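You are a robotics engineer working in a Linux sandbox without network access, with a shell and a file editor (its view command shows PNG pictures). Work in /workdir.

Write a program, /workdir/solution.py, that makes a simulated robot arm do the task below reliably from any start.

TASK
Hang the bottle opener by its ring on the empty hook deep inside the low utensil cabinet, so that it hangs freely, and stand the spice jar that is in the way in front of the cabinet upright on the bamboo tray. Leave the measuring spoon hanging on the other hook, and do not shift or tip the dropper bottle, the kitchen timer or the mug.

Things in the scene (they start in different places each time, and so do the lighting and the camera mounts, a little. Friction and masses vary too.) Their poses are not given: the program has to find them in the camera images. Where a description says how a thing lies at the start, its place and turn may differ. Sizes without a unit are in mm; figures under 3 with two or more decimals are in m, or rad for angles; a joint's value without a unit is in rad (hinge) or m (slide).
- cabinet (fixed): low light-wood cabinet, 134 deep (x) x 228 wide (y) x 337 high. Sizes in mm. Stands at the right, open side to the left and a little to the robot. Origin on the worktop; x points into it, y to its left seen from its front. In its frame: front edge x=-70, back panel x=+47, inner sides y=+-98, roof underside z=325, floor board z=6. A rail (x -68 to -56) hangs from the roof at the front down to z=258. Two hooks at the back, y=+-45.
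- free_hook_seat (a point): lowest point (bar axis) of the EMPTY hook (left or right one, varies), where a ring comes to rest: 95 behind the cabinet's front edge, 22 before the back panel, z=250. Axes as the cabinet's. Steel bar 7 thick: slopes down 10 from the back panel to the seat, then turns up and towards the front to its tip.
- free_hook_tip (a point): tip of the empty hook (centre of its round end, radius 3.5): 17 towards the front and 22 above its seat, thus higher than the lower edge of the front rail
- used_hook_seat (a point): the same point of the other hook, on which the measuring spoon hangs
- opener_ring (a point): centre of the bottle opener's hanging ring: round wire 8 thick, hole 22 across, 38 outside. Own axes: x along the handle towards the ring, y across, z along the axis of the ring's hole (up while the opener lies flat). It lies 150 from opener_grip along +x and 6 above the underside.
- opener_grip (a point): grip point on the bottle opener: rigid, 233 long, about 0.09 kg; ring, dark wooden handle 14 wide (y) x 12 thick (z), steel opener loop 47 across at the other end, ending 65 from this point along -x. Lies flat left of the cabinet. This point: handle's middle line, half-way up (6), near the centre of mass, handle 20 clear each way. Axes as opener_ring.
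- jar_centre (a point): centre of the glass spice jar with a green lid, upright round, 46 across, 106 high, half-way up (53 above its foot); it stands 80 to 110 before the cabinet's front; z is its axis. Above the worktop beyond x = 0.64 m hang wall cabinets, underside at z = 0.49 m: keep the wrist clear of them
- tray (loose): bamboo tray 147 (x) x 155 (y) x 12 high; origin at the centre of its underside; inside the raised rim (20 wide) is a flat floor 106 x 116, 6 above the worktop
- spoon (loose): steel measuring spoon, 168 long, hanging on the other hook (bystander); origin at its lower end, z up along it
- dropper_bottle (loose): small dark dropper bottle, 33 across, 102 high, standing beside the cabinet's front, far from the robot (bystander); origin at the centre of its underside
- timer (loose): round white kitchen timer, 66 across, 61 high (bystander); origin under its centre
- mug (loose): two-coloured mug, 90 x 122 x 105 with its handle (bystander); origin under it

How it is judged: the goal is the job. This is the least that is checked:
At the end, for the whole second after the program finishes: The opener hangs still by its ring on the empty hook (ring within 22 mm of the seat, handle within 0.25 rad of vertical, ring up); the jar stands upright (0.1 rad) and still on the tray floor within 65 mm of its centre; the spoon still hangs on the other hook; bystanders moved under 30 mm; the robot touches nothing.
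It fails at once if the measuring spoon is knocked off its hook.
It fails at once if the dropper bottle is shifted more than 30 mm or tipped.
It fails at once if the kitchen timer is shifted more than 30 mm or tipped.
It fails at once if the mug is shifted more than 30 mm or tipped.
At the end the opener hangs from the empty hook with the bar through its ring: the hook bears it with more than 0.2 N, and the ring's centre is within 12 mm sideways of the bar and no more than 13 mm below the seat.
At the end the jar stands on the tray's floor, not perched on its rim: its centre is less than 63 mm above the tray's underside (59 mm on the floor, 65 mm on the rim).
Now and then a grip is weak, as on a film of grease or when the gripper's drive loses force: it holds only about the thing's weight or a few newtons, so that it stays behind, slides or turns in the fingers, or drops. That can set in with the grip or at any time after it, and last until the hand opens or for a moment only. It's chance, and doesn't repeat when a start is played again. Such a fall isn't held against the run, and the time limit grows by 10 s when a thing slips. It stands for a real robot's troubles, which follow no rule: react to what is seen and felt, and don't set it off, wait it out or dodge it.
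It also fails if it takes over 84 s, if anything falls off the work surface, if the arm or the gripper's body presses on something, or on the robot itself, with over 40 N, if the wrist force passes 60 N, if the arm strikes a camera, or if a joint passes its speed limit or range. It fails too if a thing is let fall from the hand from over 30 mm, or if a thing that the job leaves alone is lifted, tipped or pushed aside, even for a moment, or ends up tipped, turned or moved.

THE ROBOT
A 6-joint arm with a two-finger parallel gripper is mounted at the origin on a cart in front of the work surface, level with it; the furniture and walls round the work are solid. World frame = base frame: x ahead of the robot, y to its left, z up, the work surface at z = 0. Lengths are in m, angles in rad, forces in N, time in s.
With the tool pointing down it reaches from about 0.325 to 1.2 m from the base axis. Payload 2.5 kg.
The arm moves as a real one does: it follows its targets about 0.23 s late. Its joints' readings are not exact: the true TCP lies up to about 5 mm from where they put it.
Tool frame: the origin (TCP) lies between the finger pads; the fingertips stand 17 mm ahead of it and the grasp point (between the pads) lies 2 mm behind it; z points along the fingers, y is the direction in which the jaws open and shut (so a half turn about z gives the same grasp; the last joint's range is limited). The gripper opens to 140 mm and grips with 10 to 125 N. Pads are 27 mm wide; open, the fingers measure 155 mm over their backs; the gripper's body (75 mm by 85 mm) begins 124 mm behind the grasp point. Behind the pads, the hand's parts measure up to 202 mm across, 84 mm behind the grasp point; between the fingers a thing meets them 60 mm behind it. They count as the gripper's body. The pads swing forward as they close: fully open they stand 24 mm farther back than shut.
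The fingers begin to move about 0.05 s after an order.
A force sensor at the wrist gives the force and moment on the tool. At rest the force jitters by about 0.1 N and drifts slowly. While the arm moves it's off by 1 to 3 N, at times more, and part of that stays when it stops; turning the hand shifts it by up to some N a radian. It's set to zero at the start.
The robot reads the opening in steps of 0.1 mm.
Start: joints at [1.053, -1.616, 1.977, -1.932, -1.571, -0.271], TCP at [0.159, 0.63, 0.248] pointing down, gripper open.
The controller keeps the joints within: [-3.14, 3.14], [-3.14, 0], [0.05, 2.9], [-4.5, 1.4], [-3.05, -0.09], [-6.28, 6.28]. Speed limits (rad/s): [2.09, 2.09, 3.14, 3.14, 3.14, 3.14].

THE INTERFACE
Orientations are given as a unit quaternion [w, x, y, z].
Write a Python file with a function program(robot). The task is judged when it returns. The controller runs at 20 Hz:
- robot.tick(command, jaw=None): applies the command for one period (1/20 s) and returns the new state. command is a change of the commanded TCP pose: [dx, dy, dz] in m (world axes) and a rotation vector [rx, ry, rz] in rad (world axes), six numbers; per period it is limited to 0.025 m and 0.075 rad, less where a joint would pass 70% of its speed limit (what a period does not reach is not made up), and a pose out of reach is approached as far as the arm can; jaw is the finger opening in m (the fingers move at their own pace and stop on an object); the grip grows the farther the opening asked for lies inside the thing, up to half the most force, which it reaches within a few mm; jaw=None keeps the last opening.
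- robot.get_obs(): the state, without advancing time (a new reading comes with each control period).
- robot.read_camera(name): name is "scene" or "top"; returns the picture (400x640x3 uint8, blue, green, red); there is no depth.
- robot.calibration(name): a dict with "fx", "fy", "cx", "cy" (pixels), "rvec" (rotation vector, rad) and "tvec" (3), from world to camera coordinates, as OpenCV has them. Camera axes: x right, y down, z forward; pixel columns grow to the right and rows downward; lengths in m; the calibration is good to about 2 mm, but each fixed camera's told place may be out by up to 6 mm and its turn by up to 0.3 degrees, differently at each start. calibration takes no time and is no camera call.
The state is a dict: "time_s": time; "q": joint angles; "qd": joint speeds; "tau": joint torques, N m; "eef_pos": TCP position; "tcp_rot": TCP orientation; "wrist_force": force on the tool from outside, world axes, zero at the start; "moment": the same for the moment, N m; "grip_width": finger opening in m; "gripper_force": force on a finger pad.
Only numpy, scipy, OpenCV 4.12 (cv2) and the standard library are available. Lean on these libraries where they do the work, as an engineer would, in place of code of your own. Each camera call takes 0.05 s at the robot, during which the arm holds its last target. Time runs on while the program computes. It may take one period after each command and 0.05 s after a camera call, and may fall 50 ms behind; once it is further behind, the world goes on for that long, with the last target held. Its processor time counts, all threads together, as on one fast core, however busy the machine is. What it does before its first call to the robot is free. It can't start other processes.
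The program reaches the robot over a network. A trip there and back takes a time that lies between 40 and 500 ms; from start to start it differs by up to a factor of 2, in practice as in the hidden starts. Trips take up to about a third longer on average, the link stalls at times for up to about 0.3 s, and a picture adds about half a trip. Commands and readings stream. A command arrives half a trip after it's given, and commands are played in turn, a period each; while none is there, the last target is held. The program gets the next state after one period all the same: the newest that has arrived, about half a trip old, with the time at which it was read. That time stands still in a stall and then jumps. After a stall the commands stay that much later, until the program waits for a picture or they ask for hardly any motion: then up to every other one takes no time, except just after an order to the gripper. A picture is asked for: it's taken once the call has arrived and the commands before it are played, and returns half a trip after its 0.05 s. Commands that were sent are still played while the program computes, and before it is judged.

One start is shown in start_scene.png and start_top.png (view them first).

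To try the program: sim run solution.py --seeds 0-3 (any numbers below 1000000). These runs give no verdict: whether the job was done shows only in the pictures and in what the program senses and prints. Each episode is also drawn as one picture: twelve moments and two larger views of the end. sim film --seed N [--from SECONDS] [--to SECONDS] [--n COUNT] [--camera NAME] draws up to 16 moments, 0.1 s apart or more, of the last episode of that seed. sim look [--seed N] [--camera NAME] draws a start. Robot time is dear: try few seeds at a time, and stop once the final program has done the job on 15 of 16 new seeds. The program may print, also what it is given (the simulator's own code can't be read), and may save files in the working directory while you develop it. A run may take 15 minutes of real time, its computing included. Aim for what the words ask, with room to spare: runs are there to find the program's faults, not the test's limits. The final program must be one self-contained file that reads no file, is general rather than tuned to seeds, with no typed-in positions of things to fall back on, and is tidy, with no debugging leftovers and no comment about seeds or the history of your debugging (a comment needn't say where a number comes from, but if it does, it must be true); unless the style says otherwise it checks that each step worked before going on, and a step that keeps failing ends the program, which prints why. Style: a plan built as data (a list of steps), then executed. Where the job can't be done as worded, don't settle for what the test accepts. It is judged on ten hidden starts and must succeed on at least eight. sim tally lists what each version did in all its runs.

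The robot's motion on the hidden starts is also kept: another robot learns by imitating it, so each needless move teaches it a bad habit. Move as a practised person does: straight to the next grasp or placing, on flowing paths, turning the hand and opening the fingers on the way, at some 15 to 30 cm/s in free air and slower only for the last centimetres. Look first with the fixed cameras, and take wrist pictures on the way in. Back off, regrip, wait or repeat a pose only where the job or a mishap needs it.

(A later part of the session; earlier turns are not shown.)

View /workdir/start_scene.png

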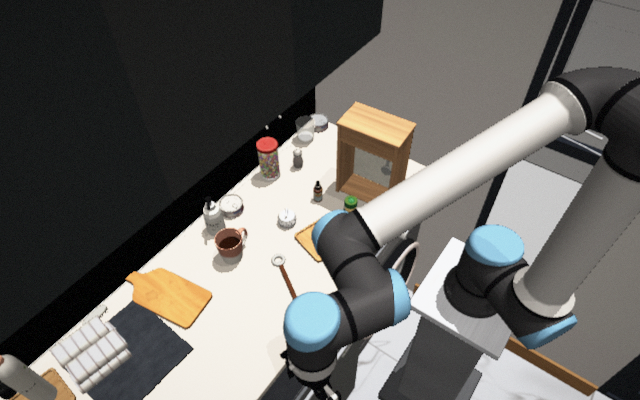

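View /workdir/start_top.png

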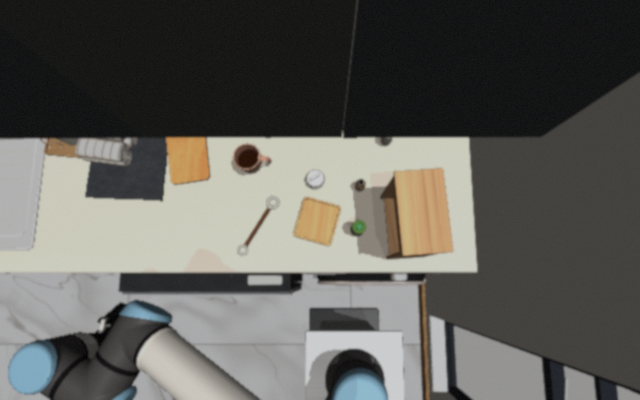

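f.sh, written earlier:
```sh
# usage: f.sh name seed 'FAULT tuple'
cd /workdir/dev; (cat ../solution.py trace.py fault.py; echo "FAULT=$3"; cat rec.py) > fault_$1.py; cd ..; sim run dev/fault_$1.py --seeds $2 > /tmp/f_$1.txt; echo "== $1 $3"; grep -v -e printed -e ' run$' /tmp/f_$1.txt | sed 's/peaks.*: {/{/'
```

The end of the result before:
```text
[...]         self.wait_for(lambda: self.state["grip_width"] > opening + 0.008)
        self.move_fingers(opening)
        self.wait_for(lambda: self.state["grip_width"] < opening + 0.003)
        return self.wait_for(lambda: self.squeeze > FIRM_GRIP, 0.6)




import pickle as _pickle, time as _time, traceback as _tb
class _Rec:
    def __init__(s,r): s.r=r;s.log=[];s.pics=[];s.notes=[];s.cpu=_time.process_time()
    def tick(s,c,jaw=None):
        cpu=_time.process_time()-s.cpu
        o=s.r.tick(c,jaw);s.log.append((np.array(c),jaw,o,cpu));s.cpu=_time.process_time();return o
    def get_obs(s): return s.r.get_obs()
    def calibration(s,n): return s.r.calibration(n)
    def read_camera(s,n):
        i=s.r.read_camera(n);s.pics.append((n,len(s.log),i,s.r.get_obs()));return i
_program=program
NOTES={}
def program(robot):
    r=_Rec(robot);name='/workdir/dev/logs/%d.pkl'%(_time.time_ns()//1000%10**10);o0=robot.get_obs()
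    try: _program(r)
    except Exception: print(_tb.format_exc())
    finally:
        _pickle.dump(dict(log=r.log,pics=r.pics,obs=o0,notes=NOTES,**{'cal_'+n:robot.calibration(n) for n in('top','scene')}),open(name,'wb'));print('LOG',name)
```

```bash
cd /workdir/dev; cat fault.py trace.py; sh f.sh b 146 "('jaw','carry_jar',22,.047,999)"; sh f.sh c 7 "('topple',1,0.)"; sh f.sh d 3 "('jaw','carry_opener',28,.016,999)"
```

```bash
cd /workdir; cat dev/p1_vision.py dev/p2_model.py
```

```text


# ---- development only: fault injection
_w0=_wrap;CUR=dict(name='',n=0,done=False,on=0)
def _wrap(step):
    act=_w0(step)
    def a(job):
        CUR.update(name=step.action.__name__,n=0)
        if FAULT[0]=='topple' and CUR['name']=='carry_jar' and not CUR['done']:
            CUR['done']=True;arm=job.arm;s=arm.pose;p=job.tray.world([0,0,0])+[0,.03,0] if FAULT[1] else np.r_[.43,job.jar.y+.06,0]
            g=facing(np.r_[p[:2],.095,np.pi/2+FAULT[2],.6],s[3])
            arm.follow(trajectory(s,[(raised(s,.05),STEADY),(raised(g,.04),FAST),(g,STEADY)]));arm.settle(.002);arm.move_fingers(.085,.3);arm.wait_for(lambda:False,.3)
            raise Failure('injected topple','jar dropped')
        act(job)
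        if FAULT[0]=='miss' and CUR['name']=='sight_ring_in_hand' and not CUR['done']:
            CUR['done']=True;d=np.r_[np.array(FAULT[1])@job.cabinet.axes*[1,1,1],0,0];job.way_in=[(p+d,v) for p,v in job.way_in]
    return a
_J=Job
class Job(_J):
    def __init__(s,robot):
        t=robot.tick
        def tick(c,jaw=None):
            CUR['n']+=1
            if FAULT[0] in('jaw','weak') and not CUR['done'] and CUR['name']==FAULT[1] and CUR['n']>=FAULT[2]: CUR.update(done=True,on=FAULT[4],jaw=jaw)
            if CUR['on'] and jaw!=CUR['jaw']: CUR['on']=0
            if CUR['on']:
                CUR['on']-=1
                if FAULT[0]=='weak': return dict(t(c,jaw),gripper_force=3.)
                jaw=FAULT[3]
            return t(c,jaw)
        robot.tick=tick;_J.__init__(s,robot)


def _wrap(step):
    def act(job):
        try: step.action(job)
        finally:
            N=NOTES.setdefault('steps',[])
            N.append(dict(name=step.action.__name__,tick=len(job.robot.log),npic=len(job.robot.pics),hold=job.hold and vars(job.hold).copy(),pose=job.arm.pose,cab=job.cabinet and vars(job.cabinet),side=job.side,cams={n:vars(c) for n,c in job.cameras.items()},whites=job.whites,way=job.way_in,tray=job.tray and vars(job.tray),jar=job.jar and vars(job.jar),opener=job.opener and vars(job.opener)))
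    return act
class _S(Step):
    pass
_exec=execute
def execute(job):
    global RECOVERIES
    m={}
    def w(s):
        if s.action not in m: m[s.action]=_wrap(s)
        return s._replace(action=m[s.action])
    PLAN[:]=[w(s) for s in PLAN]
    RECOVERIES={k:([w(s) for s in r],m[a]) for k,(r,a) in RECOVERIES.items()}
    _exec(job)
== b ('jaw','carry_jar',22,.047,999)
seed 146: ran (17.0 s, 0.53 s of it while the program computed)
  {'wrist_N': 28.46, 'joint_speed': 0.41}
    6.5 s, carry the jar to the tray: the jar slipped from the fingers
    15.6 s, reach for the opener: there is no clear way to reach the opener
    Giving up: the job is not done.
    LOG /workdir/dev/logs/9324809676.pkl
seed 146 drawn, picture: /workdir/pics/film_37_146.png
== c ('topple',1,0.)
seed 7: ran (18.8 s, 0.47 s of it while the program computed)
  {'wrist_N': 4.95, 'joint_speed': 0.39}
    8.6 s, carry the jar to the tray: injected topple
    17.4 s, reach for the opener: there is no clear way to reach the opener
    Giving up: the job is not done.
    LOG /workdir/dev/logs/9394487680.pkl
seed 7 drawn, picture: /workdir/pics/film_38_7.png
== d ('jaw','carry_opener',28,.016,999)
seed 3: ran (29.91 s, 0.49 s of it while the program computed)
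  {'wrist_N': 13.67, 'joint_speed': 0.36}
    12.2 s, carry the opener to the cabinet: the opener slipped from the fingers
    28.2 s: the jar is on the tray and the opener on its hook.
    LOG /workdir/dev/logs/9473730656.pkl
seed 3 drawn, picture: /workdir/pics/film_39_3.png
```

```text
# ---------------------------------------------------------------- cameras

@dataclass
class Camera:
    focal: np.ndarray
    centre: np.ndarray
    rotation: np.ndarray
    place: np.ndarray

    @classmethod
    def told(cls, c):
        rotation = Rotation.from_rotvec(np.ravel(c["rvec"])).as_matrix()
        return cls(np.array([c["fx"], c["fy"]]), np.array([c["cx"], c["cy"]]),
                   rotation, -rotation.T @ np.ravel(c["tvec"]))

    def corrected(self, turn, shift):
        return Camera(self.focal, self.centre, cv2.Rodrigues(turn)[0] @ self.rotation,
                      self.place + shift)

    def project(self, points):
        p = (np.asarray(points) - self.place) @ self.rotation.T
        return p[..., :2] / p[..., 2:] * self.focal + self.centre

    def sample(self, image, points):
        """The image's values at a 2-d array of world points."""
        return sample(image, self.project(points))


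def sample(image, pixels):
    return cv2.remap(image, pixels.astype(np.float32), None, cv2.INTER_LINEAR,
                     borderMode=cv2.BORDER_REPLICATE)


def grid(origin, row_axis, rows, column_axis, columns):
    return origin + rows[:, None, None] * row_axis + columns[None, :, None] * column_axis


def steps(half, step):
    return np.arange(-round(half / step), round(half / step) + 1) * step


CELL = 0.004


def worktop(z):
    """Points at height z over the part of the worktop that the job can take up."""
    return grid(z * EZ, EX, np.arange(0.30, 0.80, CELL), EY, np.arange(-0.48, 0.72, CELL))


def worktop_colour(camera, image):
    colours = camera.sample(image, worktop(0.0)[::3, ::3]).reshape(-1, 3).astype(np.float32)
    return np.median(colours[colours[:, 0] >= np.median(colours[:, 0])], axis=0)


class Picture:
    """Colour cues of one picture, scaled so that the bare worktop is white.

    wood, red and green are ratios, which shadows hardly change. Steel is below zero in wood.
    """

    def __init__(self, image, white):
        self.colour = image.astype(np.float32) / white
        blue, green, red = cv2.split(self.colour)
        self.light = (blue + green + red) / 3
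        self.yellow = red - blue
        self.wood = (red - blue) / (red + blue + 0.08)
        self.red = (red - green) / (red + green + 0.12)
        self.green = np.maximum(green - np.maximum(red, blue), 0) / (self.light + 0.05)


def box(x, y, half_x, half_y, yaw):
    """Distance outside a turned rectangle."""
    along, across = x * np.cos(yaw) + y * np.sin(yaw), y * np.cos(yaw) - x * np.sin(yaw)
    return np.maximum(abs(along) - half_x, abs(across) - half_y)


def contrast_kernel(distance, border, gap=0.0):
    """Mean over a shape less the mean over a border round it."""
    inside = np.clip(0.5 - distance / CELL, 0, 1)
    outside = (distance > gap) & (distance < gap + border)
    return (inside / inside.sum() - outside / outside.sum()).astype(np.float32)


def best_match(cue, points, kernels, allowed=True):
    """Where on a grid a cue fits one of the kernels best: score, point, kernel number."""
    best = (-np.inf, None, None)
    for number, kernel in enumerate(kernels):
        score = np.where(allowed, cv2.filter2D(cue, -1, kernel), -np.inf)
        cell = np.unravel_index(np.argmax(score), score.shape)
        if score[cell] > best[0]:
            best = (score[cell], points[cell], number)
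    return best


def kernel_cells(half):
    return np.meshgrid(steps(half, CELL), steps(half, CELL), indexing="ij")


def disc_kernel(radius, border=0.012):
    return contrast_kernel(np.hypot(*kernel_cells(radius + border)) - radius, border)


CABINET_YAWS = np.radians(np.arange(-116, -33, 4))
ROOF_KERNELS = [contrast_kernel(box(*kernel_cells(0.15), np.ptp(ROOF_X) / 2, ROOF_Y, yaw), 0.016)
                for yaw in CABINET_YAWS]
TRAY_YAWS = np.radians(np.arange(0, 90, 6))
TRAY_KERNELS = [contrast_kernel(box(*kernel_cells(0.124), TRAY_HALF, TRAY_HALF, yaw), 0.012)
                for yaw in TRAY_YAWS]
HANDLE_YAWS = np.radians(np.arange(0, 180, 6))
HANDLE_KERNELS = [contrast_kernel(box(*kernel_cells(0.096), np.ptp(HANDLE) / 2, 0.006, yaw),
                                  0.010, gap=0.006) for yaw in HANDLE_YAWS]


# ---------------------------------------------------------------- finding things

def cabinet_edges():
    """Edges that show the cabinet's pose: camera, colour cue and ends in its frame.

    Seen from above, the cue is higher to the left of the line from end to end.
    """
    corners = [(x, side * ROOF_Y, ROOF_EDGE_Z) for x, side in zip(ROOF_X + ROOF_X[::-1], (-1, -1, 1, 1))]
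    edges = [(name, cue, corners[i], corners[(i + 1) % 4]) for name in ("top", "scene")
             for i, cue in enumerate(("yellow", "yellow", "yellow", "light"))]
    edges += [("scene", "wood", (BACK_PANEL, 0.0, FLOOR_BOARD), (BACK_PANEL, 0.09, FLOOR_BOARD)),
              ("scene", "wood", (BACK_PANEL, INNER_SIDE, 0.01), (BACK_PANEL, INNER_SIDE, 0.13)),
              ("scene", "wood", (-0.064, 0.01, RAIL_EDGE), (-0.064, -0.08, RAIL_EDGE))]
    return [(name, cue, np.array(ends)) for name, cue, *ends in edges]


def left_normal(ends):
    along = (ends[1] - ends[0]) / np.linalg.norm(ends[1] - ends[0])
    return np.array([along[1], -along[0]])


def trace_edge(cue, ends, reach):
    """Sub-pixel points of the steepest rise of a cue across a line in the picture."""
    normal, offsets = left_normal(ends), steps(reach + 1, 0.25)
    line = np.linspace(*ends, 58)[5:-5]
    profiles = sample(cue, line[:, None] + offsets[:, None] * normal)
    profiles = profiles.reshape(8, -1, len(offsets)).mean(axis=1)
    rise = gaussian_filter1d(profiles, 2.5, axis=1, order=1, mode="nearest")[:, 4:-4]
    weight = np.maximum(rise - 0.7 * rise.max(axis=1, keepdims=True), 1e-9)
    found = weight @ offsets[4:-4] / weight.sum(axis=1)
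    return line.reshape(8, -1, 2).mean(axis=1) + found[:, None] * normal


def find_cabinet(cameras, pictures):
    """The cabinet's frame, and both cameras corrected so that they agree on it."""
    points = worktop(ROOF_EDGE_Z)[:, :150]
    roof = sum(camera.sample(np.float32((pictures[name].wood > 0.08)
                                        & (pictures[name].colour[..., 2] > 0.75)), points)
               for name, camera in cameras.items()) / 2
    score, centre, number = best_match(roof, points, ROOF_KERNELS)
    if score < 0.4:
        raise Failure("the cabinet is not to be seen")
    yaw = CABINET_YAWS[number]
    fit = np.r_[(centre - np.mean(ROOF_X) * direction(yaw))[:2], yaw, np.zeros(12)]
    edges = cabinet_edges()
    mount_doubt = np.tile(np.repeat([0.0022, 0.003], 3), 2)

    def unpack(values):
        mounts = values[3:].reshape(2, 2, 3) * mount_doubt.reshape(2, 2, 3)
        return Frame(*values[:3]), {name: cameras[name].corrected(*mount)
                                    for name, mount in zip(cameras, mounts)}

    def lines(values):
        frame, corrected = unpack(values)
        return [corrected[name].project(frame.world(ends)) for name, _, ends in edges]

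    def misses(values):
        return np.concatenate([(seen - ends[0]) @ left_normal(ends)
                               for seen, ends in zip(traced, lines(values))])

    for reach in (6.0, 3.0, 1.5):
        traced = [trace_edge(getattr(pictures[name], cue), ends, reach)
                  for (name, cue, _), ends in zip(edges, lines(fit))]
        weight = 2.0 / np.hypot(1.0, misses(fit) / (reach / 3))
        fit = least_squares(lambda v: np.r_[weight * misses(v), v[3:]], fit,
                            method="lm", max_nfev=40).x
    if np.median(abs(misses(fit))) > 0.6:
        raise Failure("the cabinet's edges do not fit its shape")
    return unpack(fit)


def bowl_outline(camera, picture, cabinet, side):
    """The step in colour that most of the outline of a spoon's bowl has under one hook.

    Unlike the bowl, the edge of a shadow does not run all round.
    """
    angles = np.radians(np.arange(-150, 151, 20))[:, None]
    spokes = np.sin(angles) * EY - np.cos(angles) * EZ
    places = grid(np.array([SPOON_BOWL[0], side * HOOK_Y, SPOON_BOWL[1]]),
                  EY, steps(0.004, 0.002), EZ, steps(0.004, 0.002)).reshape(-1, 1, 3)
    cues = cv2.GaussianBlur(cv2.merge([np.log(picture.light + 0.02), 3 * picture.wood]), (0, 0), 0.8)
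    inside, outside = (camera.sample(cues, cabinet.world(places + radius * spokes))
                       for radius in (0.012, 0.024))
    step = np.linalg.norm(inside - outside, axis=-1)
    step[np.maximum(inside, outside)[..., 1] > 0.5] = 0  # behind a wooden side wall
    return np.percentile(step, 35, axis=1).max()


def find_free_side(camera, picture, cabinet):
    """+1 if the left hook is empty, -1 if the right. A side wall can hide the right one."""
    left, right = (bowl_outline(camera, picture, cabinet, side) for side in (1, -1))
    return -1 if left > max(right, 0.035) else 1


def clear_of_cabinet(camera, cabinet, points):
    """Which of the points the cabinet leaves in the camera's view."""
    corners = list(itertools.product(ROOF_X, (-ROOF_Y, ROOF_Y), (0.0, ROOF_Z)))
    outline = cv2.convexHull(np.int32(camera.project(cabinet.world(corners))))
    return camera.sample(cv2.fillConvexPoly(np.ones((400, 640), np.float32), outline, 0),
                         points) > 0.5


@dataclass
class Jar:
    """Where the jar's middle is above the worktop and, if it has toppled, which way its lid points."""
    x: float
    y: float
    lid_yaw: float = None


def find_green(camera, picture):
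    """Roughly where the jar's green lid or label is."""
    points = worktop(JAR_HEIGHT)
    score, place, _ = best_match(camera.sample(picture.green, points), points, [disc_kernel(JAR_RADIUS)])
    if score < 0.05:
        raise Failure("the jar is not to be seen", "out of sight")
    return place


def find_standing_jar(camera, picture):
    points = grid(find_green(camera, picture), EX, steps(0.034, 0.001), EY, steps(0.034, 0.001))
    green = camera.sample(picture.green, points)
    return Jar(*points[green > 0.55 * np.percentile(green, 90)].mean(axis=0)[:2])


def find_dropped_jar(camera, picture):
    """The jar, standing (a green disc) or lying (a green band, a gap, and a partly green label)."""
    rough = find_green(camera, picture)
    rough += (rough - camera.place) * (JAR_HEIGHT - JAR_RADIUS) / (camera.place[2] - JAR_HEIGHT)
    points = grid(rough, EX, steps(0.14, 0.002), EY, steps(0.14, 0.002))
    green = np.minimum(camera.sample(picture.green, points), 0.15)
    x, y = np.meshgrid(steps(0.08, 0.002), steps(0.08, 0.002), indexing="ij")
    shapes = {None: np.hypot(x, y) < 0.025}
    for yaw in np.radians(np.arange(0, 360, 6)):
        shapes[yaw] = sum(weight * (box(x - at * np.cos(yaw), y - at * np.sin(yaw), half, 0.022, yaw) < 0)
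                          for weight, at, half in ((1.0, 0.043, 0.010), (0.6, -0.015, 0.026)))
    fits = {yaw: cv2.minMaxLoc(cv2.matchTemplate(green, cv2.GaussianBlur(np.float32(shape), (0, 0), 1.5),
                                                 cv2.TM_CCOEFF_NORMED)) for yaw, shape in shapes.items()}
    yaw = max(fits, key=lambda key: fits[key][1])
    if yaw is None:
        return find_standing_jar(camera, picture)
    column, row = np.add(fits[yaw][3], len(x) // 2)
    return Jar(*points[row, column, :2], yaw)


def find_tray(camera, picture, cabinet):
    points = worktop(TRAY_RIM)
    wood = np.clip((camera.sample(picture.wood, points) - 0.04) / 0.1, 0, 1)
    within_reach = clear_of_cabinet(camera, cabinet, points) & (points[..., 0] < WALL_CABINETS[0, 0])
    score, centre, number = best_match(wood, points, TRAY_KERNELS, within_reach)
    if score < 0.6:
        raise Failure("the tray is not to be seen", "out of sight")
    return Frame(*centre[:2], TRAY_YAWS[number])


def find_bystanders(camera, picture, cabinet):
    """Upright cylinders (x, y, radius, height) round the bottle, the mug and the timer."""
    points = worktop(0.055)
    local, free = cabinet.local(points), clear_of_cabinet(camera, cabinet, points)
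    light = camera.sample(picture.light, points)
    beside_front = (abs(local[..., 0] - FRONT + 0.08) < 0.07) & (abs(local[..., 1] - 0.14) < 0.07)
    bottle = best_match(-np.log(light + 0.1), points, [disc_kernel(0.0165)],
                        free & beside_front)[1]
    wood = camera.sample(picture.wood, points)
    brown = np.clip(wood - 0.04, 0, 0.06)
    mug = best_match(brown, points, [disc_kernel(0.047, 0.025)], free & (points[..., 0] < 0.77))[1]
    from_mug = np.linalg.norm(points - mug, axis=-1)
    handle = best_match(brown, points, [disc_kernel(0.008)], abs(from_mug - 0.066) < 0.005)[1]
    timer = best_match(np.clip(-wood, 0, 0.012) * (light > 0.5), points, [disc_kernel(0.033)],
                       free & (points[..., 0] > 0.45))[1]
    return [(*bottle[:2], 0.020, 0.102), (*mug[:2], 0.049, 0.105), (*handle[:2], 0.020, 0.105),
            (*timer[:2], 0.036, 0.061)]


def brown_ridge(camera, picture, points, wider):
    """How much redder and darker than their surroundings things narrower than a shape are."""
    redder = cv2.morphologyEx(camera.sample(picture.red, points), cv2.MORPH_TOPHAT, wider)
    darker = cv2.morphologyEx(np.log(camera.sample(picture.light, points) + 0.05), cv2.MORPH_BLACKHAT, wider)
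    return np.minimum(redder / 0.08, darker / 0.3)


def centre_handle(camera, picture, middle, yaw):
    """Refine the middle and the direction of the brown handle on the worktop."""
    along, across = steps(0.095, 0.001), steps(0.022, 0.001)
    for _ in range(2):
        axis, side = direction(yaw), direction(yaw + np.pi / 2)
        ridge = brown_ridge(camera, picture, grid(middle, axis, along, side, across), np.ones((1, 27)))
        brown = np.maximum(ridge - 0.5 * np.median(ridge.max(axis=1)), 1e-9)
        shaft = abs(along) < 0.06
        slope, offset = np.polyfit(along[shaft], (brown @ across / brown.sum(axis=1))[shaft], 1,
                                   w=brown.sum(axis=1)[shaft])
        length = along[brown.max(axis=1) > 1e-6]
        shift = (length[0] + length[-1]) / 2
        middle, yaw = middle + shift * axis + (offset + slope * shift) * side, yaw + slope
    return middle, yaw


def ring_lead(camera, picture, middle, yaw):
    """Positive if the small ring lies towards yaw and the larger loop at the other end."""
    x, y = np.meshgrid(np.arange(0.075, 0.135, 0.001), steps(0.034, 0.001), indexing="ij")
    shapes = []
    for at, hole, radius in ((RING_AT, 0.011, RING_RADIUS), (LOOP_AT, 0.010, LOOP_RADIUS)):
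        distance = np.hypot(x - abs(at - np.mean(HANDLE)), y)
        shapes.append(cv2.GaussianBlur(np.float32((distance > hole) & (distance < radius + 0.001)),
                                       (0, 0), 3)[3:-3, 3:-3])
    lead = 0.0
    for sign in (1, -1):
        points = grid(middle, sign * direction(yaw), x[:, 0], direction(yaw + np.pi / 2), y[0])
        light, wood = (camera.sample(cue, points) for cue in (picture.light, picture.wood))
        bluer = np.maximum(np.percentile(wood, 80) - wood, 0)
        shaded = abs(light - np.median(light))
        for steel in (bluer, np.minimum(shaded, np.percentile(shaded, 75))):
            ring, loop = (cv2.matchTemplate(steel, shape, cv2.TM_CCOEFF_NORMED).max().clip(0)
                          for shape in shapes)
            lead += sign * (ring ** 4 - loop ** 4)
    return lead


def find_opener(camera, picture, cabinet):
    """The opener lying on the worktop: a frame at its grip point, x towards the ring."""
    points = worktop(HANDLE_Z + 0.002)
    ridge = brown_ridge(camera, picture, points, cv2.getStructuringElement(cv2.MORPH_ELLIPSE, (7, 7)))
    score, middle, number = best_match(ridge.clip(0, 1), points, HANDLE_KERNELS,
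                                       clear_of_cabinet(camera, cabinet, points))
    if score < 0.3:
        raise Failure("the opener is not to be seen on the worktop", "out of sight")
    middle, yaw = centre_handle(camera, picture, middle, HANDLE_YAWS[number])
    if ring_lead(camera, picture, middle, yaw) < 0:
        yaw += np.pi
    return Frame(*(middle - np.mean(HANDLE) * direction(yaw))[:2], yaw)


def opener_masks(rows, columns, view_axes, axes):
    """The ring and the handle as seen along a line of sight through the ring's centre."""
    along, across, normal = axes @ view_axes.T

    def draw(points, radius):
        mask = np.zeros((len(rows), len(columns)), np.uint8)
        pixels = np.int32((points - [rows[0], columns[0]])[:, ::-1] * 16000)
        if radius:
            cv2.polylines(mask, [pixels], True, 255, round(radius * 2000) - 1, cv2.LINE_AA, 4)
        else:
            cv2.fillConvexPoly(mask, cv2.convexHull(pixels), 255, cv2.LINE_AA, 4)
        return mask / np.float32(255)

    angles = np.linspace(0, 2 * np.pi, 24, endpoint=False)[:, None]
    ring = draw(0.015 * (np.cos(angles) * along + np.sin(angles) * across), 0.004)
    corners = itertools.product(np.array(HANDLE) - RING_AT, (-0.006, 0.006), (-0.005, 0.005))
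    handle = draw(np.array(list(corners)) @ [along, across, normal], 0)
    return [cv2.GaussianBlur(mask, (0, 0), 2.7) for mask in (ring, handle * (1 - ring))]


def respond(image, kernel):
    return cv2.matchTemplate(image, np.float32(kernel), cv2.TM_CCORR)


def unexplained(view, before, terms, support, uncovered):
    """For each shift of a window over a view, what is left of it after a weighted least-squares
    fit by some terms and by the earlier view of the background, where that is uncovered."""
    root = np.sqrt(support)
    basis = np.linalg.qr(np.stack([(term * root).ravel() for term in terms], axis=1))[0]
    kernels = basis.T.reshape(-1, *root.shape) * root
    now = np.array([respond(view, kernel) for kernel in kernels])
    then = np.array([respond(before, kernel * uncovered) for kernel in kernels])
    shared = respond(view * before, support * uncovered) - (now * then).sum(axis=0)
    spread = respond(before * before, support * uncovered ** 2) - (then * then).sum(axis=0)
    left = respond(view * view, support) - (now * now).sum(axis=0)
    return (left - np.maximum(shared, 0) ** 2 / (spread + 0.05)) / support.sum()


def sight_ring(camera, picture, background, ring, axes):
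    """Match the opener's ring end near where it is expected.

    Returns the match's score, a point on the line of sight through the ring, and the two
    directions across that line. Each colour cue counts by how well the shape explains it.
    """
    sight = (ring - camera.place) / np.linalg.norm(ring - camera.place)
    up = axes[0] - (axes[0] @ sight) * sight
    view_axes = np.array([up, np.cross(sight, up)]) / np.linalg.norm(up)
    rows, columns, search = np.arange(-40, 27) * 0.001, steps(0.026, 0.001), np.array([28, 18])
    points = grid(ring, view_axes[0], rows[0] + np.arange(-search[0], len(rows) + search[0]) * 0.001,
                  view_axes[1], steps(columns[-1] + search[1] * 0.001, 0.001))
    ring_mask, handle_mask = opener_masks(rows, columns, view_axes, axes)
    support = cv2.GaussianBlur(cv2.dilate(ring_mask + handle_mask, np.ones((9, 9))), (0, 0), 2)
    row, column = np.meshgrid(rows, columns, indexing="ij")
    plain = [np.ones_like(row), row, column]
    shape = [ring_mask, ring_mask * row, handle_mask]
    score = 0.0
    for cue, noise in ((lambda p: p.light, 0.02), (lambda p: p.wood, 0.02),
                       (lambda p: np.minimum(p.wood, 0.04), 0.005)):
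        view, before = (camera.sample(cue(p), points) for p in (picture, background))
        without = unexplained(view, before, plain, support, 1.0)
        with_shape = unexplained(view, before, plain + shape, support, 1 - ring_mask - handle_mask)
        score += np.log((without + noise ** 2) / (with_shape + noise ** 2))
    beside = support * (1 - handle_mask) * (row < 0)
    browner = respond(camera.sample(picture.red, points), handle_mask / handle_mask.sum() - beside / beside.sum())
    fine = cv2.resize(score * np.clip(browner / 0.02, 0, 1), None, fx=4, fy=4, interpolation=cv2.INTER_CUBIC)
    cell = np.array(np.unravel_index(np.argmax(fine), fine.shape))
    return fine.max(), ring + ((cell - 1.5) / 4 - search) * 0.001 @ view_axes, view_axes


def opener_axes(heading, rise):
    """Along the handle towards the ring, across it, and through the ring (the fingers' way)."""
    ahead = direction(heading)
    return np.array([np.cos(rise) * ahead + np.sin(rise) * EZ, direction(heading - np.pi / 2),
                     np.sin(rise) * ahead - np.cos(rise) * EZ])


def find_held_ring(cameras, pictures, backgrounds, ring, heading, rise):
    """The ring of the opener in the hand, from both cameras; None if they do not agree on one."""
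    grip = ring - RING_AT * opener_axes(heading, rise)[0]

    def triangulate(guess, angle):
        scores, points, view_axes = zip(*(
            sight_ring(cameras[name], pictures[name], backgrounds[name], guess, opener_axes(heading, angle))
            for name in cameras))
        offsets = np.concatenate([a @ p for a, p in zip(view_axes, points)])
        point, misfit = np.linalg.lstsq(np.vstack(view_axes), offsets, rcond=None)[:2]
        return min(scores), np.sqrt(misfit.sum()), point

    for turn in (0.0, 0.25, -0.25, 0.5, -0.5):
        guess = grip + RING_AT * opener_axes(heading, rise + turn)[0]
        score, misfit, found = triangulate(guess, rise + turn)
        if np.linalg.norm(found - guess) > 0.018:
            handle = found - grip
            score, misfit, found = triangulate(found, np.arctan2(handle[2], handle @ direction(heading)))
        if score > 1.5 and misfit < 0.003:
            return found
    return None


def handle_contrast(camera, picture, ends):
    """How much redder a line in the picture is than its sides."""
    along = (ends[1] - ends[0]) / np.linalg.norm(ends[1] - ends[0])
    across = np.cross(along, ends[0] - camera.place)
    lengths = np.linspace(0, np.linalg.norm(ends[1] - ends[0]), 16)
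    points = grid(ends[0], along, lengths, across / np.linalg.norm(across), steps(0.026, 0.002))
    red = np.median(camera.sample(picture.red, points), axis=0)
    return (red[8:-8] - np.minimum(red[:-16], red[16:])).max()


# ---------------------------------------------------------------- the arm's shape

SHOULDER_Z, UPPER_ARM, FOREARM = 0.1807, 0.6127, 0.57155
WRIST_SIDE, WRIST_LINK, WRIST_TO_TCP = 0.17415, 0.11985, 0.3425
JOINT_LOW = np.array([-3.14, -3.14, 0.05, -4.5, -3.05, -6.28])
JOINT_HIGH = np.array([3.14, 0.0, 2.9, 1.4, -0.09, 6.28])
JOINT_SPEED = np.array([2.09, 2.09, 3.14, 3.14, 3.14, 3.14])


def hand_axes(poses):
    """The hand's x, y and z axes for an array of poses."""
    heading, lean = poses[..., 3:4], poses[..., 4:5]
    ahead = np.cos(heading) * EX + np.sin(heading) * EY
    x, z = np.cos(lean) * ahead + np.sin(lean) * EZ, np.sin(lean) * ahead - np.cos(lean) * EZ
    return x, np.sin(heading) * EX - np.cos(heading) * EY, z


def hand_rotation(pose):
    return Rotation.from_matrix(np.stack(hand_axes(pose), axis=-1))


def arm_joints(poses):
    """Joint angles for a run of poses (elbow up), and the points and axes along the arm."""
    x, _, z = hand_axes(poses)
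    wrist = poses[:, :3] - WRIST_TO_TCP * z
    reach = np.maximum(np.hypot(wrist[:, 0], wrist[:, 1]), WRIST_SIDE)
    pan = np.arctan2(wrist[:, 1], wrist[:, 0]) - np.arcsin(WRIST_SIDE / reach)
    out = np.cos(pan)[:, None] * EX + np.sin(pan)[:, None] * EY
    side = np.cross(EZ, out)
    link = np.cross(z, side)
    link /= np.linalg.norm(link, axis=1, keepdims=True)
    forearm_end = wrist - WRIST_LINK * link - WRIST_SIDE * side
    r, h = dot(forearm_end, out), forearm_end[:, 2] - SHOULDER_Z
    bend = np.arccos(np.clip((r * r + h * h - UPPER_ARM ** 2 - FOREARM ** 2)
                             / (2 * UPPER_ARM * FOREARM), -1, 1))
    rise = np.arctan2(h, r) + np.arctan2(FOREARM * np.sin(bend), UPPER_ARM + FOREARM * np.cos(bend))
    elbow = SHOULDER_Z * EZ + UPPER_ARM * (np.cos(rise)[:, None] * out + np.sin(rise)[:, None] * EZ)
    pitch = -np.arctan2(link[:, 2], dot(link, out)) - np.pi / 2 + rise - bend
    roll = np.unwrap(np.arctan2(dot(x, np.cross(z, link)), dot(x, link)))
    joints = np.stack([pan, -rise, bend, pitch, -np.arccos(dot(z, side)), roll], axis=1)
    return joints, (side, elbow, forearm_end, link, wrist)


class Balls:
    """A body as balls, for each pose of a run."""

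    def __init__(self, *rods):
        """Each rod is (start, end, radius, number of balls)."""
        self.centres = np.concatenate([np.linspace(a, b, n, axis=1) for a, b, _, n in rods], axis=1)
        self.radii = np.concatenate([np.full(n, radius) for _, _, radius, n in rods])

    def gap_to(self, other):
        apart = self.centres[:, :, None] - other.centres[:, None]
        return (np.sqrt(dot(apart, apart)) - self.radii[:, None] - other.radii).min()


def arm_balls(poses):
    """The arm up to the elbow, the forearm, and the wrist with the gripper's body."""
    joints, (side, elbow, forearm_end, link, wrist) = arm_joints(poses)
    z = hand_axes(poses)[2]
    shoulder = np.broadcast_to(SHOULDER_Z * EZ, side.shape)
    upper = Balls((0 * shoulder, shoulder + 0.02 * EZ, 0.085, 3),
                  (shoulder + 0.1 * side, shoulder + 0.2 * side, 0.08, 2),
                  (shoulder + 0.176 * side, elbow + 0.176 * side, 0.06, 10))
    fore = Balls((elbow + 0.039 * side, forearm_end + 0.039 * side, 0.045, 12))
    end = Balls((forearm_end + 0.02 * side, forearm_end + WRIST_SIDE * side, 0.055, 4),
                (wrist - 0.15 * link, wrist - 0.05 * link, 0.05, 3),
                (wrist - 0.03 * z, wrist + 0.175 * z, 0.05, 6))
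    return joints, upper, fore, end


def finger_balls(poses, opening):
    _, y, z = hand_axes(poses)
    rods = []
    for side in (y, -y):
        tip, root, knuckle = (poses[:, :3] + out * side - back * z for out, back in
                              ((0.004 + opening / 2, 0.0), (0.022 + opening / 2, 0.062), (0.048, 0.14)))
        rods += [(tip, tip - 0.04 * z, 0.011, 3), (root, knuckle, 0.018, 5)]
    return Balls(*rods)


def box_distance(points, low, high):
    beyond = np.maximum(low - points, points - high)
    return np.linalg.norm(np.maximum(beyond, 0), axis=-1) + np.minimum(beyond.max(axis=-1), 0)


CABINET_BOXES = np.array([
    [(FRONT, INNER_SIDE, 0), (ROOF_X[1], ROOF_Y, ROOF_Z)],
    [(FRONT, -ROOF_Y, 0), (ROOF_X[1], -INNER_SIDE, ROOF_Z)],
    [(ROOF_X[0], -ROOF_Y, 0.325), (ROOF_X[1], ROOF_Y, ROOF_Z)],
    [(-0.068, -INNER_SIDE, RAIL_EDGE), (-0.056, INNER_SIDE, 0.325)],
    [(BACK_PANEL, -ROOF_Y, 0), (ROOF_X[1], ROOF_Y, ROOF_Z)]])


def room_around(balls, cabinet, cylinders):
    """The least gap between a body and the cabinets or any of the upright cylinders."""
    points = balls.centres
    gaps = [box_distance(cabinet.local(points)[:, :, None], *CABINET_BOXES.swapaxes(0, 1)).min(axis=2),
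            box_distance(points, *WALL_CABINETS)]
    for x, y, radius, height in cylinders:
        beside, above = np.hypot(points[..., 0] - x, points[..., 1] - y) - radius, points[..., 2] - height
        gaps.append(np.hypot(np.maximum(beside, 0), np.maximum(above, 0))
                    + np.minimum(np.maximum(beside, above), 0))
    return (np.min(gaps, axis=0) - balls.radii).min()


def view_room(pose, camera, points):
    """How far the arm stays from a camera's lines of sight to some points."""
    parts = arm_balls(pose[None])[1:]
    centres = np.concatenate([part.centres[0] for part in parts]) - np.asarray(points)[:, None]
    sight = camera.place - np.asarray(points)[:, None]
    sight /= np.linalg.norm(sight, axis=-1, keepdims=True)
    aside = centres - np.maximum(dot(centres, sight), 0)[..., None] * sight
    return (np.linalg.norm(aside, axis=-1) - np.concatenate([part.radii for part in parts])).min()
```

View /workdir/pics/film_37_146.png

View /workdir/pics/film_38_7.png

```bash
cd /workdir/dev; cat dbg.py fake.py rep.py; cat plot.py
```

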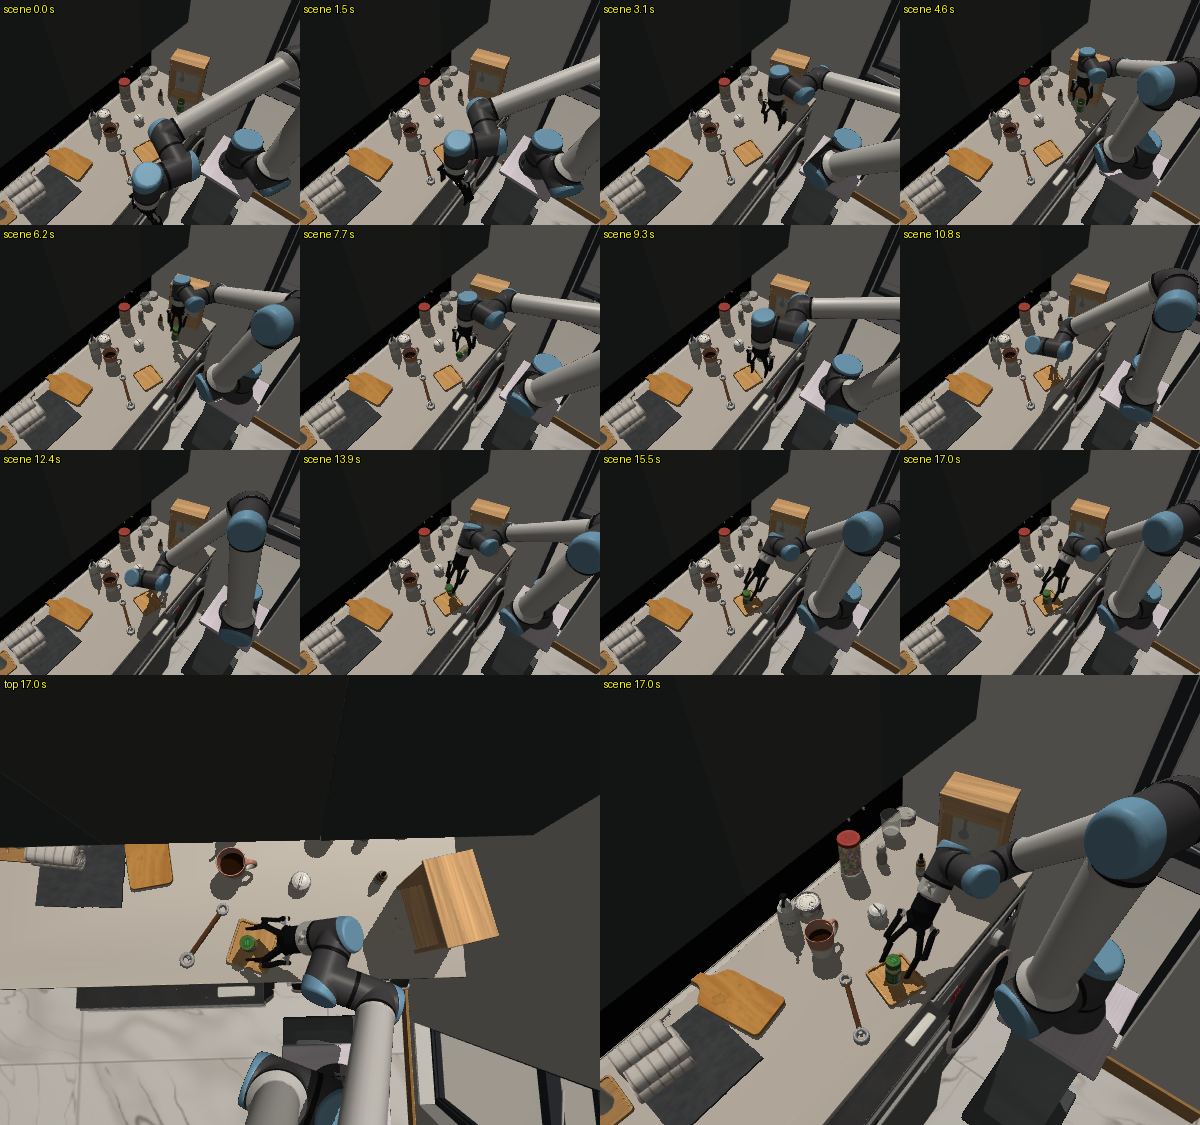

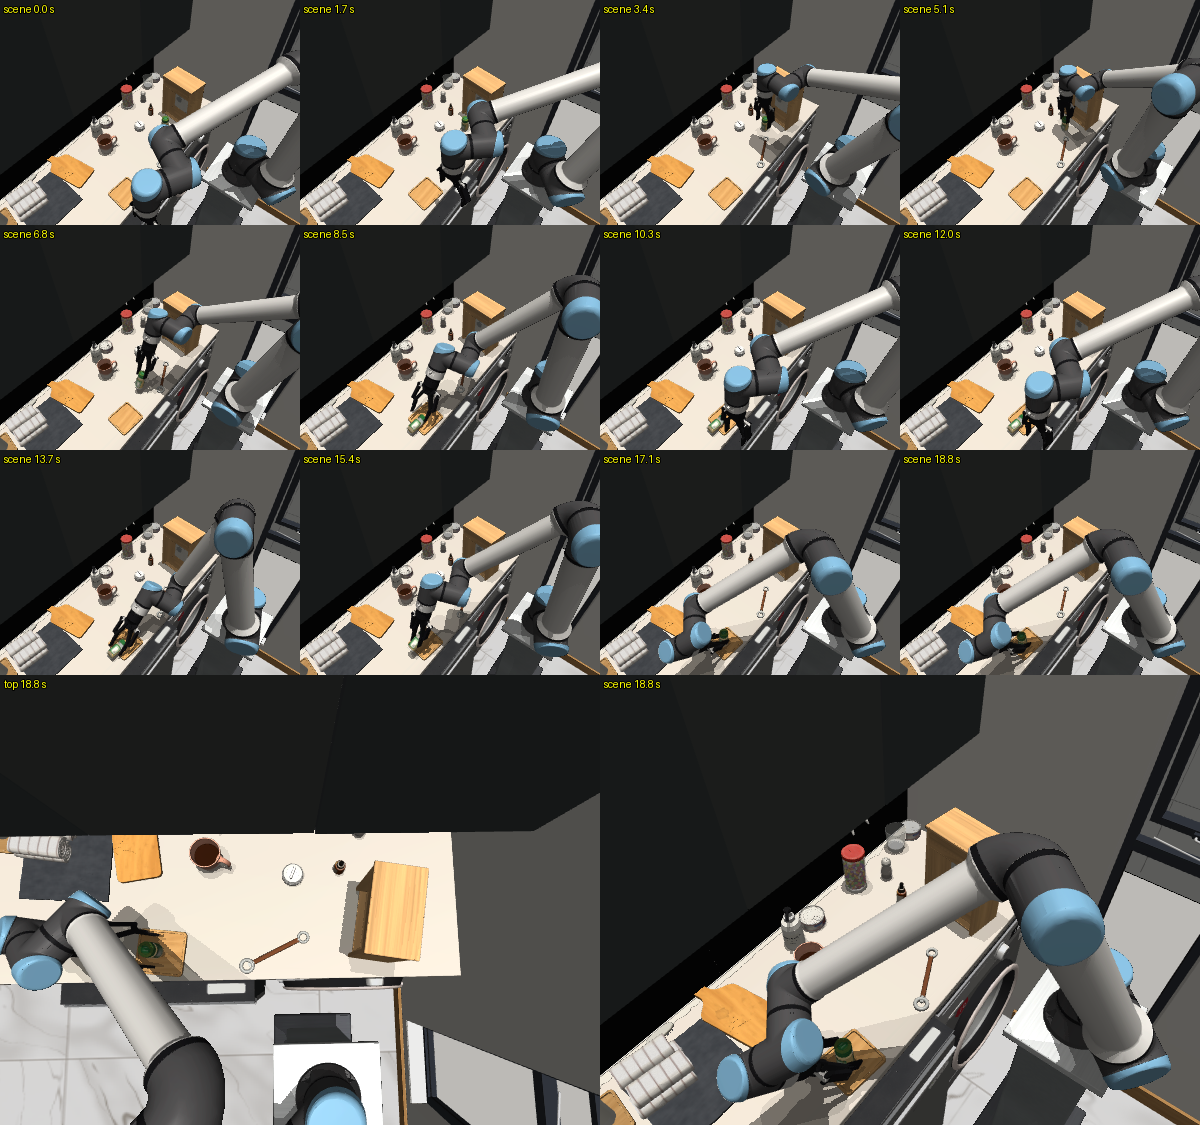

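```text
from plot import *
import fake;from fake import *
d,g=L(sys.argv[1]);s=d['notes']['steps'][-1]
r=Fake(dict(obs=d['obs'],cal_top=d['cal_top'],cal_scene=d['cal_scene'],**{p[0]:p[2] for p in d['pics'][:2]}));job=Job(r);fake.job=job;survey(job)
job.jar=Jar(**s['jar']);job.opener=Frame(**s['opener']);job.arm.pose=s['pose'];job.arm.readings.append(d['log'][-1][2]);job.jar_placed=len(sys.argv)>2
t=time.process_time()
try:
    choose_moves(job)
    if not job.jar_placed: print(job.jar_carry[0],job.jar_carry[-1]);way_to(job,job.jar_carry,JAR_OPEN,'reach',False)
    else: print(job.opener_clear,job.pick);way_to(job,job.carry,OPENER_OPEN,'reach',True)
except Failure as e: print(e)
print(rep,time.process_time()-t)
if not job.jar_placed:
  for h in(0,.02,.04,.065):
    for l in(1,.3):
      P=(raised(job.jar_carry[0],h)*[1,1,1,1,l])[None];j,u,f,e=arm_balls(P);print(h,l,room_around(e,job.cabinet,job.bystanders),room_around(finger_balls(P,.085),job.cabinet,job.bystanders),np.minimum(j-JOINT_LOW,JOINT_HIGH-j)[0,:5])
# offline dry run: a perfect kinematic robot that replays captured start pictures
from common import *
import sys,time,glob,re
exec(open('../solution.py').read())
class Fake:
    def __init__(s,d): s.d=d;s.o=dict(d['obs']);s.R=Rotation.from_quat(s.o['tcp_rot'],scalar_first=True);s.log=[]
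    def get_obs(s): return s.o
    def calibration(s,n): return s.d['cal_'+n]
    def read_camera(s,n): return s.d[n]
    def tick(s,c,jaw=None):
        o=dict(s.o);o['eef_pos']=o['eef_pos']+c[:3];s.R=Rotation.from_rotvec(c[3:])*s.R;o['time_s']+=.05;o['grip_width']=jaw;o['tcp_rot']=s.R.as_quat(scalar_first=True)
        o['gripper_force']=14. if abs(jaw-LID_SHUT)<1e-5 or abs(jaw-OPENER_SHUT)<1e-5 else 0.
        M=s.R.as_matrix();h=np.arctan2(M[0,1],-M[1,1]);p=np.r_[o['eef_pos'],h,np.arctan2(M[:,2]@direction(h),-M[2,2])]
        q=arm_joints(p[None])[0][0];q[5]=s.o['q'][5]+wrap(q[5]-s.o['q'][5]);o['qd']=(q-s.o['q'])*20;o['q']=q
        o['moment']=np.cross(EZ,M[:,2])*(2.8-2*(job.way_in is not None and np.linalg.norm(o['eef_pos']-job.way_in[-1][0][:3])<.001))
        s.o=o;s.log.append((c,o));return o
find_held_ring=lambda c,p,b,ring,h,r:ring
_r=roomiest;rep=[]
def roomiest(options,room,purpose,mishap=None):
    v=[]
    def rr(o): v.append(room(o));return v[-1]
    try: return _r(options,rr,purpose)
    finally: rep.append('%s#%d:%.1f'%(purpose,len(v),max(v,default=-9)))
if __name__=='__main__':
  seeds=sorted(int(re.findall(r's(\d+)',f)[0]) for f in glob.glob('data/s*.pkl'))[int(sys.argv[1])::4];T=[]
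  for s in seeds:
   for sd in(1,-1):
    find_free_side=lambda *a:sd
    r=Fake(load(s));job=Job(r);rep.clear();ts=[];err=''
    try:
        for st in [x for x in PLAN[:-1] if x.unless!="opener_clear"]:
            t=time.process_time();st.action(job);ts.append(time.process_time()-t)
    except Failure as e: print(s,sd,'FAIL',e,rep);continue
    c=np.array([l[0] for l in r.log]);q=np.array([l[1]['q'] for l in r.log]);qd=(abs(np.array([l[1]['qd'] for l in r.log])[1:])/JOINT_SPEED).max();w=np.linalg.norm(c[:,3:],axis=1).max()
    low=[x for x in rep if float(x.split(':')[1])<.9];T.append(r.o['time_s'])
    if low or qd>.62 or w>.072 or abs(q[:,5]).max()>5.6 or ts[1]>.8: print(s,sd,'sl%.0f'%np.degrees(job.hold.slant),'q6 %.1f qd%.2f w%.3f'%(abs(q[:,5]).max(),qd,w),low,'cpu %.2f'%ts[1])
  print('T',min(T),max(T))
from plot import *
import sys,glob,re
exec(open('../solution.py').read())
txt=open(sys.argv[1]).read()
runs=re.findall(r'seed (\d+): ran.*?LOG (\S+)',txt,re.S);tiles=[]
for seed,f in runs:
    d,g=L(f);S=d['notes']['steps'];by={s['name']:s for s in S};row=[]
    if 'hook_opener' in by:
        k=max(i for i,s in enumerate(S) if s['name']=='hook_opener');s=S[k-1];a,b=s['tick'],S[k]['tick'];h=Hold(**s['hold']);h0=Hold(**S[k-2]['hold']);cab=Frame(**s['cab'])
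        R=Rotation.from_quat(g('tcp_rot'),scalar_first=True).as_matrix();z=R[:,:,2];sg=np.sign(R[a-1,:,0]@hand_axes(s['pose'])[0])
        ring=cab.local(g('eef_pos')+h.error+R@(h.head*[sg,sg,1]))*1e3
        ax=np.cross(EZ,z);w=dot(g('moment'),ax)/np.maximum(dot(ax,ax),1e-6)/.365;lift=np.median(w[a-3:a])-w
        M=g('moment')-np.median(w[a-3:a])*.365*ax;side=(M[:,2]-M[a-1,2])/.2
        i=np.arange(a,b);thr=i[(ring[i,0]>2)&(ring[i,2]>250.5)];pre=i[(ring[i,0]<2)];seat=i[(ring[i,0]>20)&(ring[i,2]<250.5)];on=seat[lift[seat]>.35]
        cams={n:Camera(**c) for n,c in s['cams'].items()};pics={p[0]:Picture(p[2],s['whites'][p[0]]) for p in d['pics'][s['npic']-2:s['npic']]};seen=h.point(s['pose']);oa=opener_axes(s['pose'][3],s['pose'][4]+h.slant)
        bg={p[0]:Picture(p[2],s['whites'][p[0]]) for p in d['pics'][:2]};sr=[sight_ring(cams[n],pics[n],bg[n],seen,oa) for n in cams]
        print(seed,'side%2d sl%d'%(s['side'],np.degrees(h.slant)),'off(al,lat,n)',(oa@(seen-h0.point(s['pose']))*1e3).round(1),'sc %.2f %.2f lat %.1f'%(sr[0][0],sr[1][0],sr[0][2][1]@(sr[0][1]-seen)*1e3),'| pre %.1f thr lift %.1f..%.1f side %.1f..%.1f'%(abs(lift[pre]).max(),lift[thr].min(),lift[thr].max(),side[thr].min(),side[thr].max()) if len(thr) else '','| seat z %.1f lift %.1f side %.1f'%(ring[on[0],2] if len(on) else 0,lift[b-1],side[b-1]),'| Fz jar %.0f op %.0f'%tuple(g('wrist_force')[max(by[x]['tick']-12,0):by[x]['tick'],2].max() for x in('carry_jar','grip_opener')),end=' ')
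        for n in cams:
            va=sr[list(cams).index(n)][2];im=cams[n].sample(np.uint8(np.clip(pics[n].colour*200,0,255)),grid(seen,-va[0],steps(.05,.0005),va[1],steps(.03,.0005)));cv2.drawMarker(im,(60,100),(0,0,255),0,9);row.append(im)
    else: row=[np.zeros((201,121,3),np.uint8)]*2;print(seed,end=' ')
    s=S[-1];cab=Frame(**s['cab']);cams={n:Camera(**c) for n,c in s['cams'].items()};P={p[0]:p[2] for p in d['pics']}
    class J: pass
    j=J();j.cameras=cams;j.cabinet=cab;j.side=s['side'];j.arm=J();j.arm.pose=s['pose'];j.jar=Jar(**s['jar']);pics={n:Picture(P[n],s['whites'][n]) for n in P}
    print('| end',opener_seen_hanging(j,pics['scene']),'%.2f'%handle_contrast(cams['scene'],pics['scene'],cab.world([[.025,s['side']*.045,z] for z in(.085,.125)])),jar_seen_on_tray(j,pics))
    row.append(cams['scene'].sample(P['scene'],cab.world(grid(np.array([.027,0,.09]),-EZ,steps(.1,.001),-EY,steps(.11,.001)))));cv2.putText(row[-1],seed,(5,20),0,.6,(0,255,255),2)
    row.append(cams['top'].sample(P['top'],grid(np.array([s['tray']['x'],s['tray']['y'],.05]),-EX,steps(.1,.001),-EY,steps(.1,.001))))
    tiles.append(np.hstack(row))
while len(tiles)%3:tiles.append(tiles[0]*0)
cv2.imwrite('/tmp/r.png',np.vstack([np.hstack(tiles[i:i+3]) for i in range(0,len(tiles),3)]))
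from common import *
def plot(series,t,path,W=1800,H=150):
    im=np.full((H*len(series),W,3),255,np.uint8)
    for i,(name,y) in enumerate(series):
        y=np.array(y,float).reshape(len(t),-1);lo,hi=y.min(),y.max()+1e-9
        X=(t-t[0])/(t[-1]-t[0])*(W-70)+60
        for s in range(int(t[0])+1,int(t[-1])+1):
            x=int((s-t[0])/(t[-1]-t[0])*(W-70)+60);cv2.line(im,(x,i*H),(x,i*H+H),(230,230,230));cv2.putText(im,str(s),(x,i*H+H-2),0,.35,(0,0,0))
        for k in range(y.shape[1]):
            cv2.polylines(im,[np.int32(np.c_[X,i*H+H-12-(y[:,k]-lo)/(hi-lo)*(H-24)])],False,[(0,0,220),(0,160,0),(220,0,0)][k%3],1,cv2.LINE_AA)
        cv2.putText(im,'%s  %.3f..%.3f'%(name,lo,hi),(2,i*H+12),0,.45,(0,0,0));cv2.line(im,(0,i*H),(W,i*H),(0,0,0))
    cv2.imwrite(path,im)
def L(f):
    d=pickle.load(open(f,'rb'));g=lambda k:np.array([l[2][k] for l in d['log']]);return d,g
if __name__=='__main__':
    import sys
    d,g=L(sys.argv[1]);t=g('time_s');m=(t>=float(sys.argv[2]))&(t<=float(sys.argv[3])) if len(sys.argv)>2 else t>-1
    v=np.array([l[0] for l in d['log']])*20
    plot([('pos',g('eef_pos')[m]),('cmd v',v[m,:3]),('cmd w',v[m,3:]),('F',g('wrist_force')[m]),('Fclip',np.clip(g('wrist_force'),-4,4)[m]),('M',g('moment')[m]),('w',g('grip_width')[m]),('gf',g('gripper_force')[m])],t[m],'/tmp/p.png')
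```

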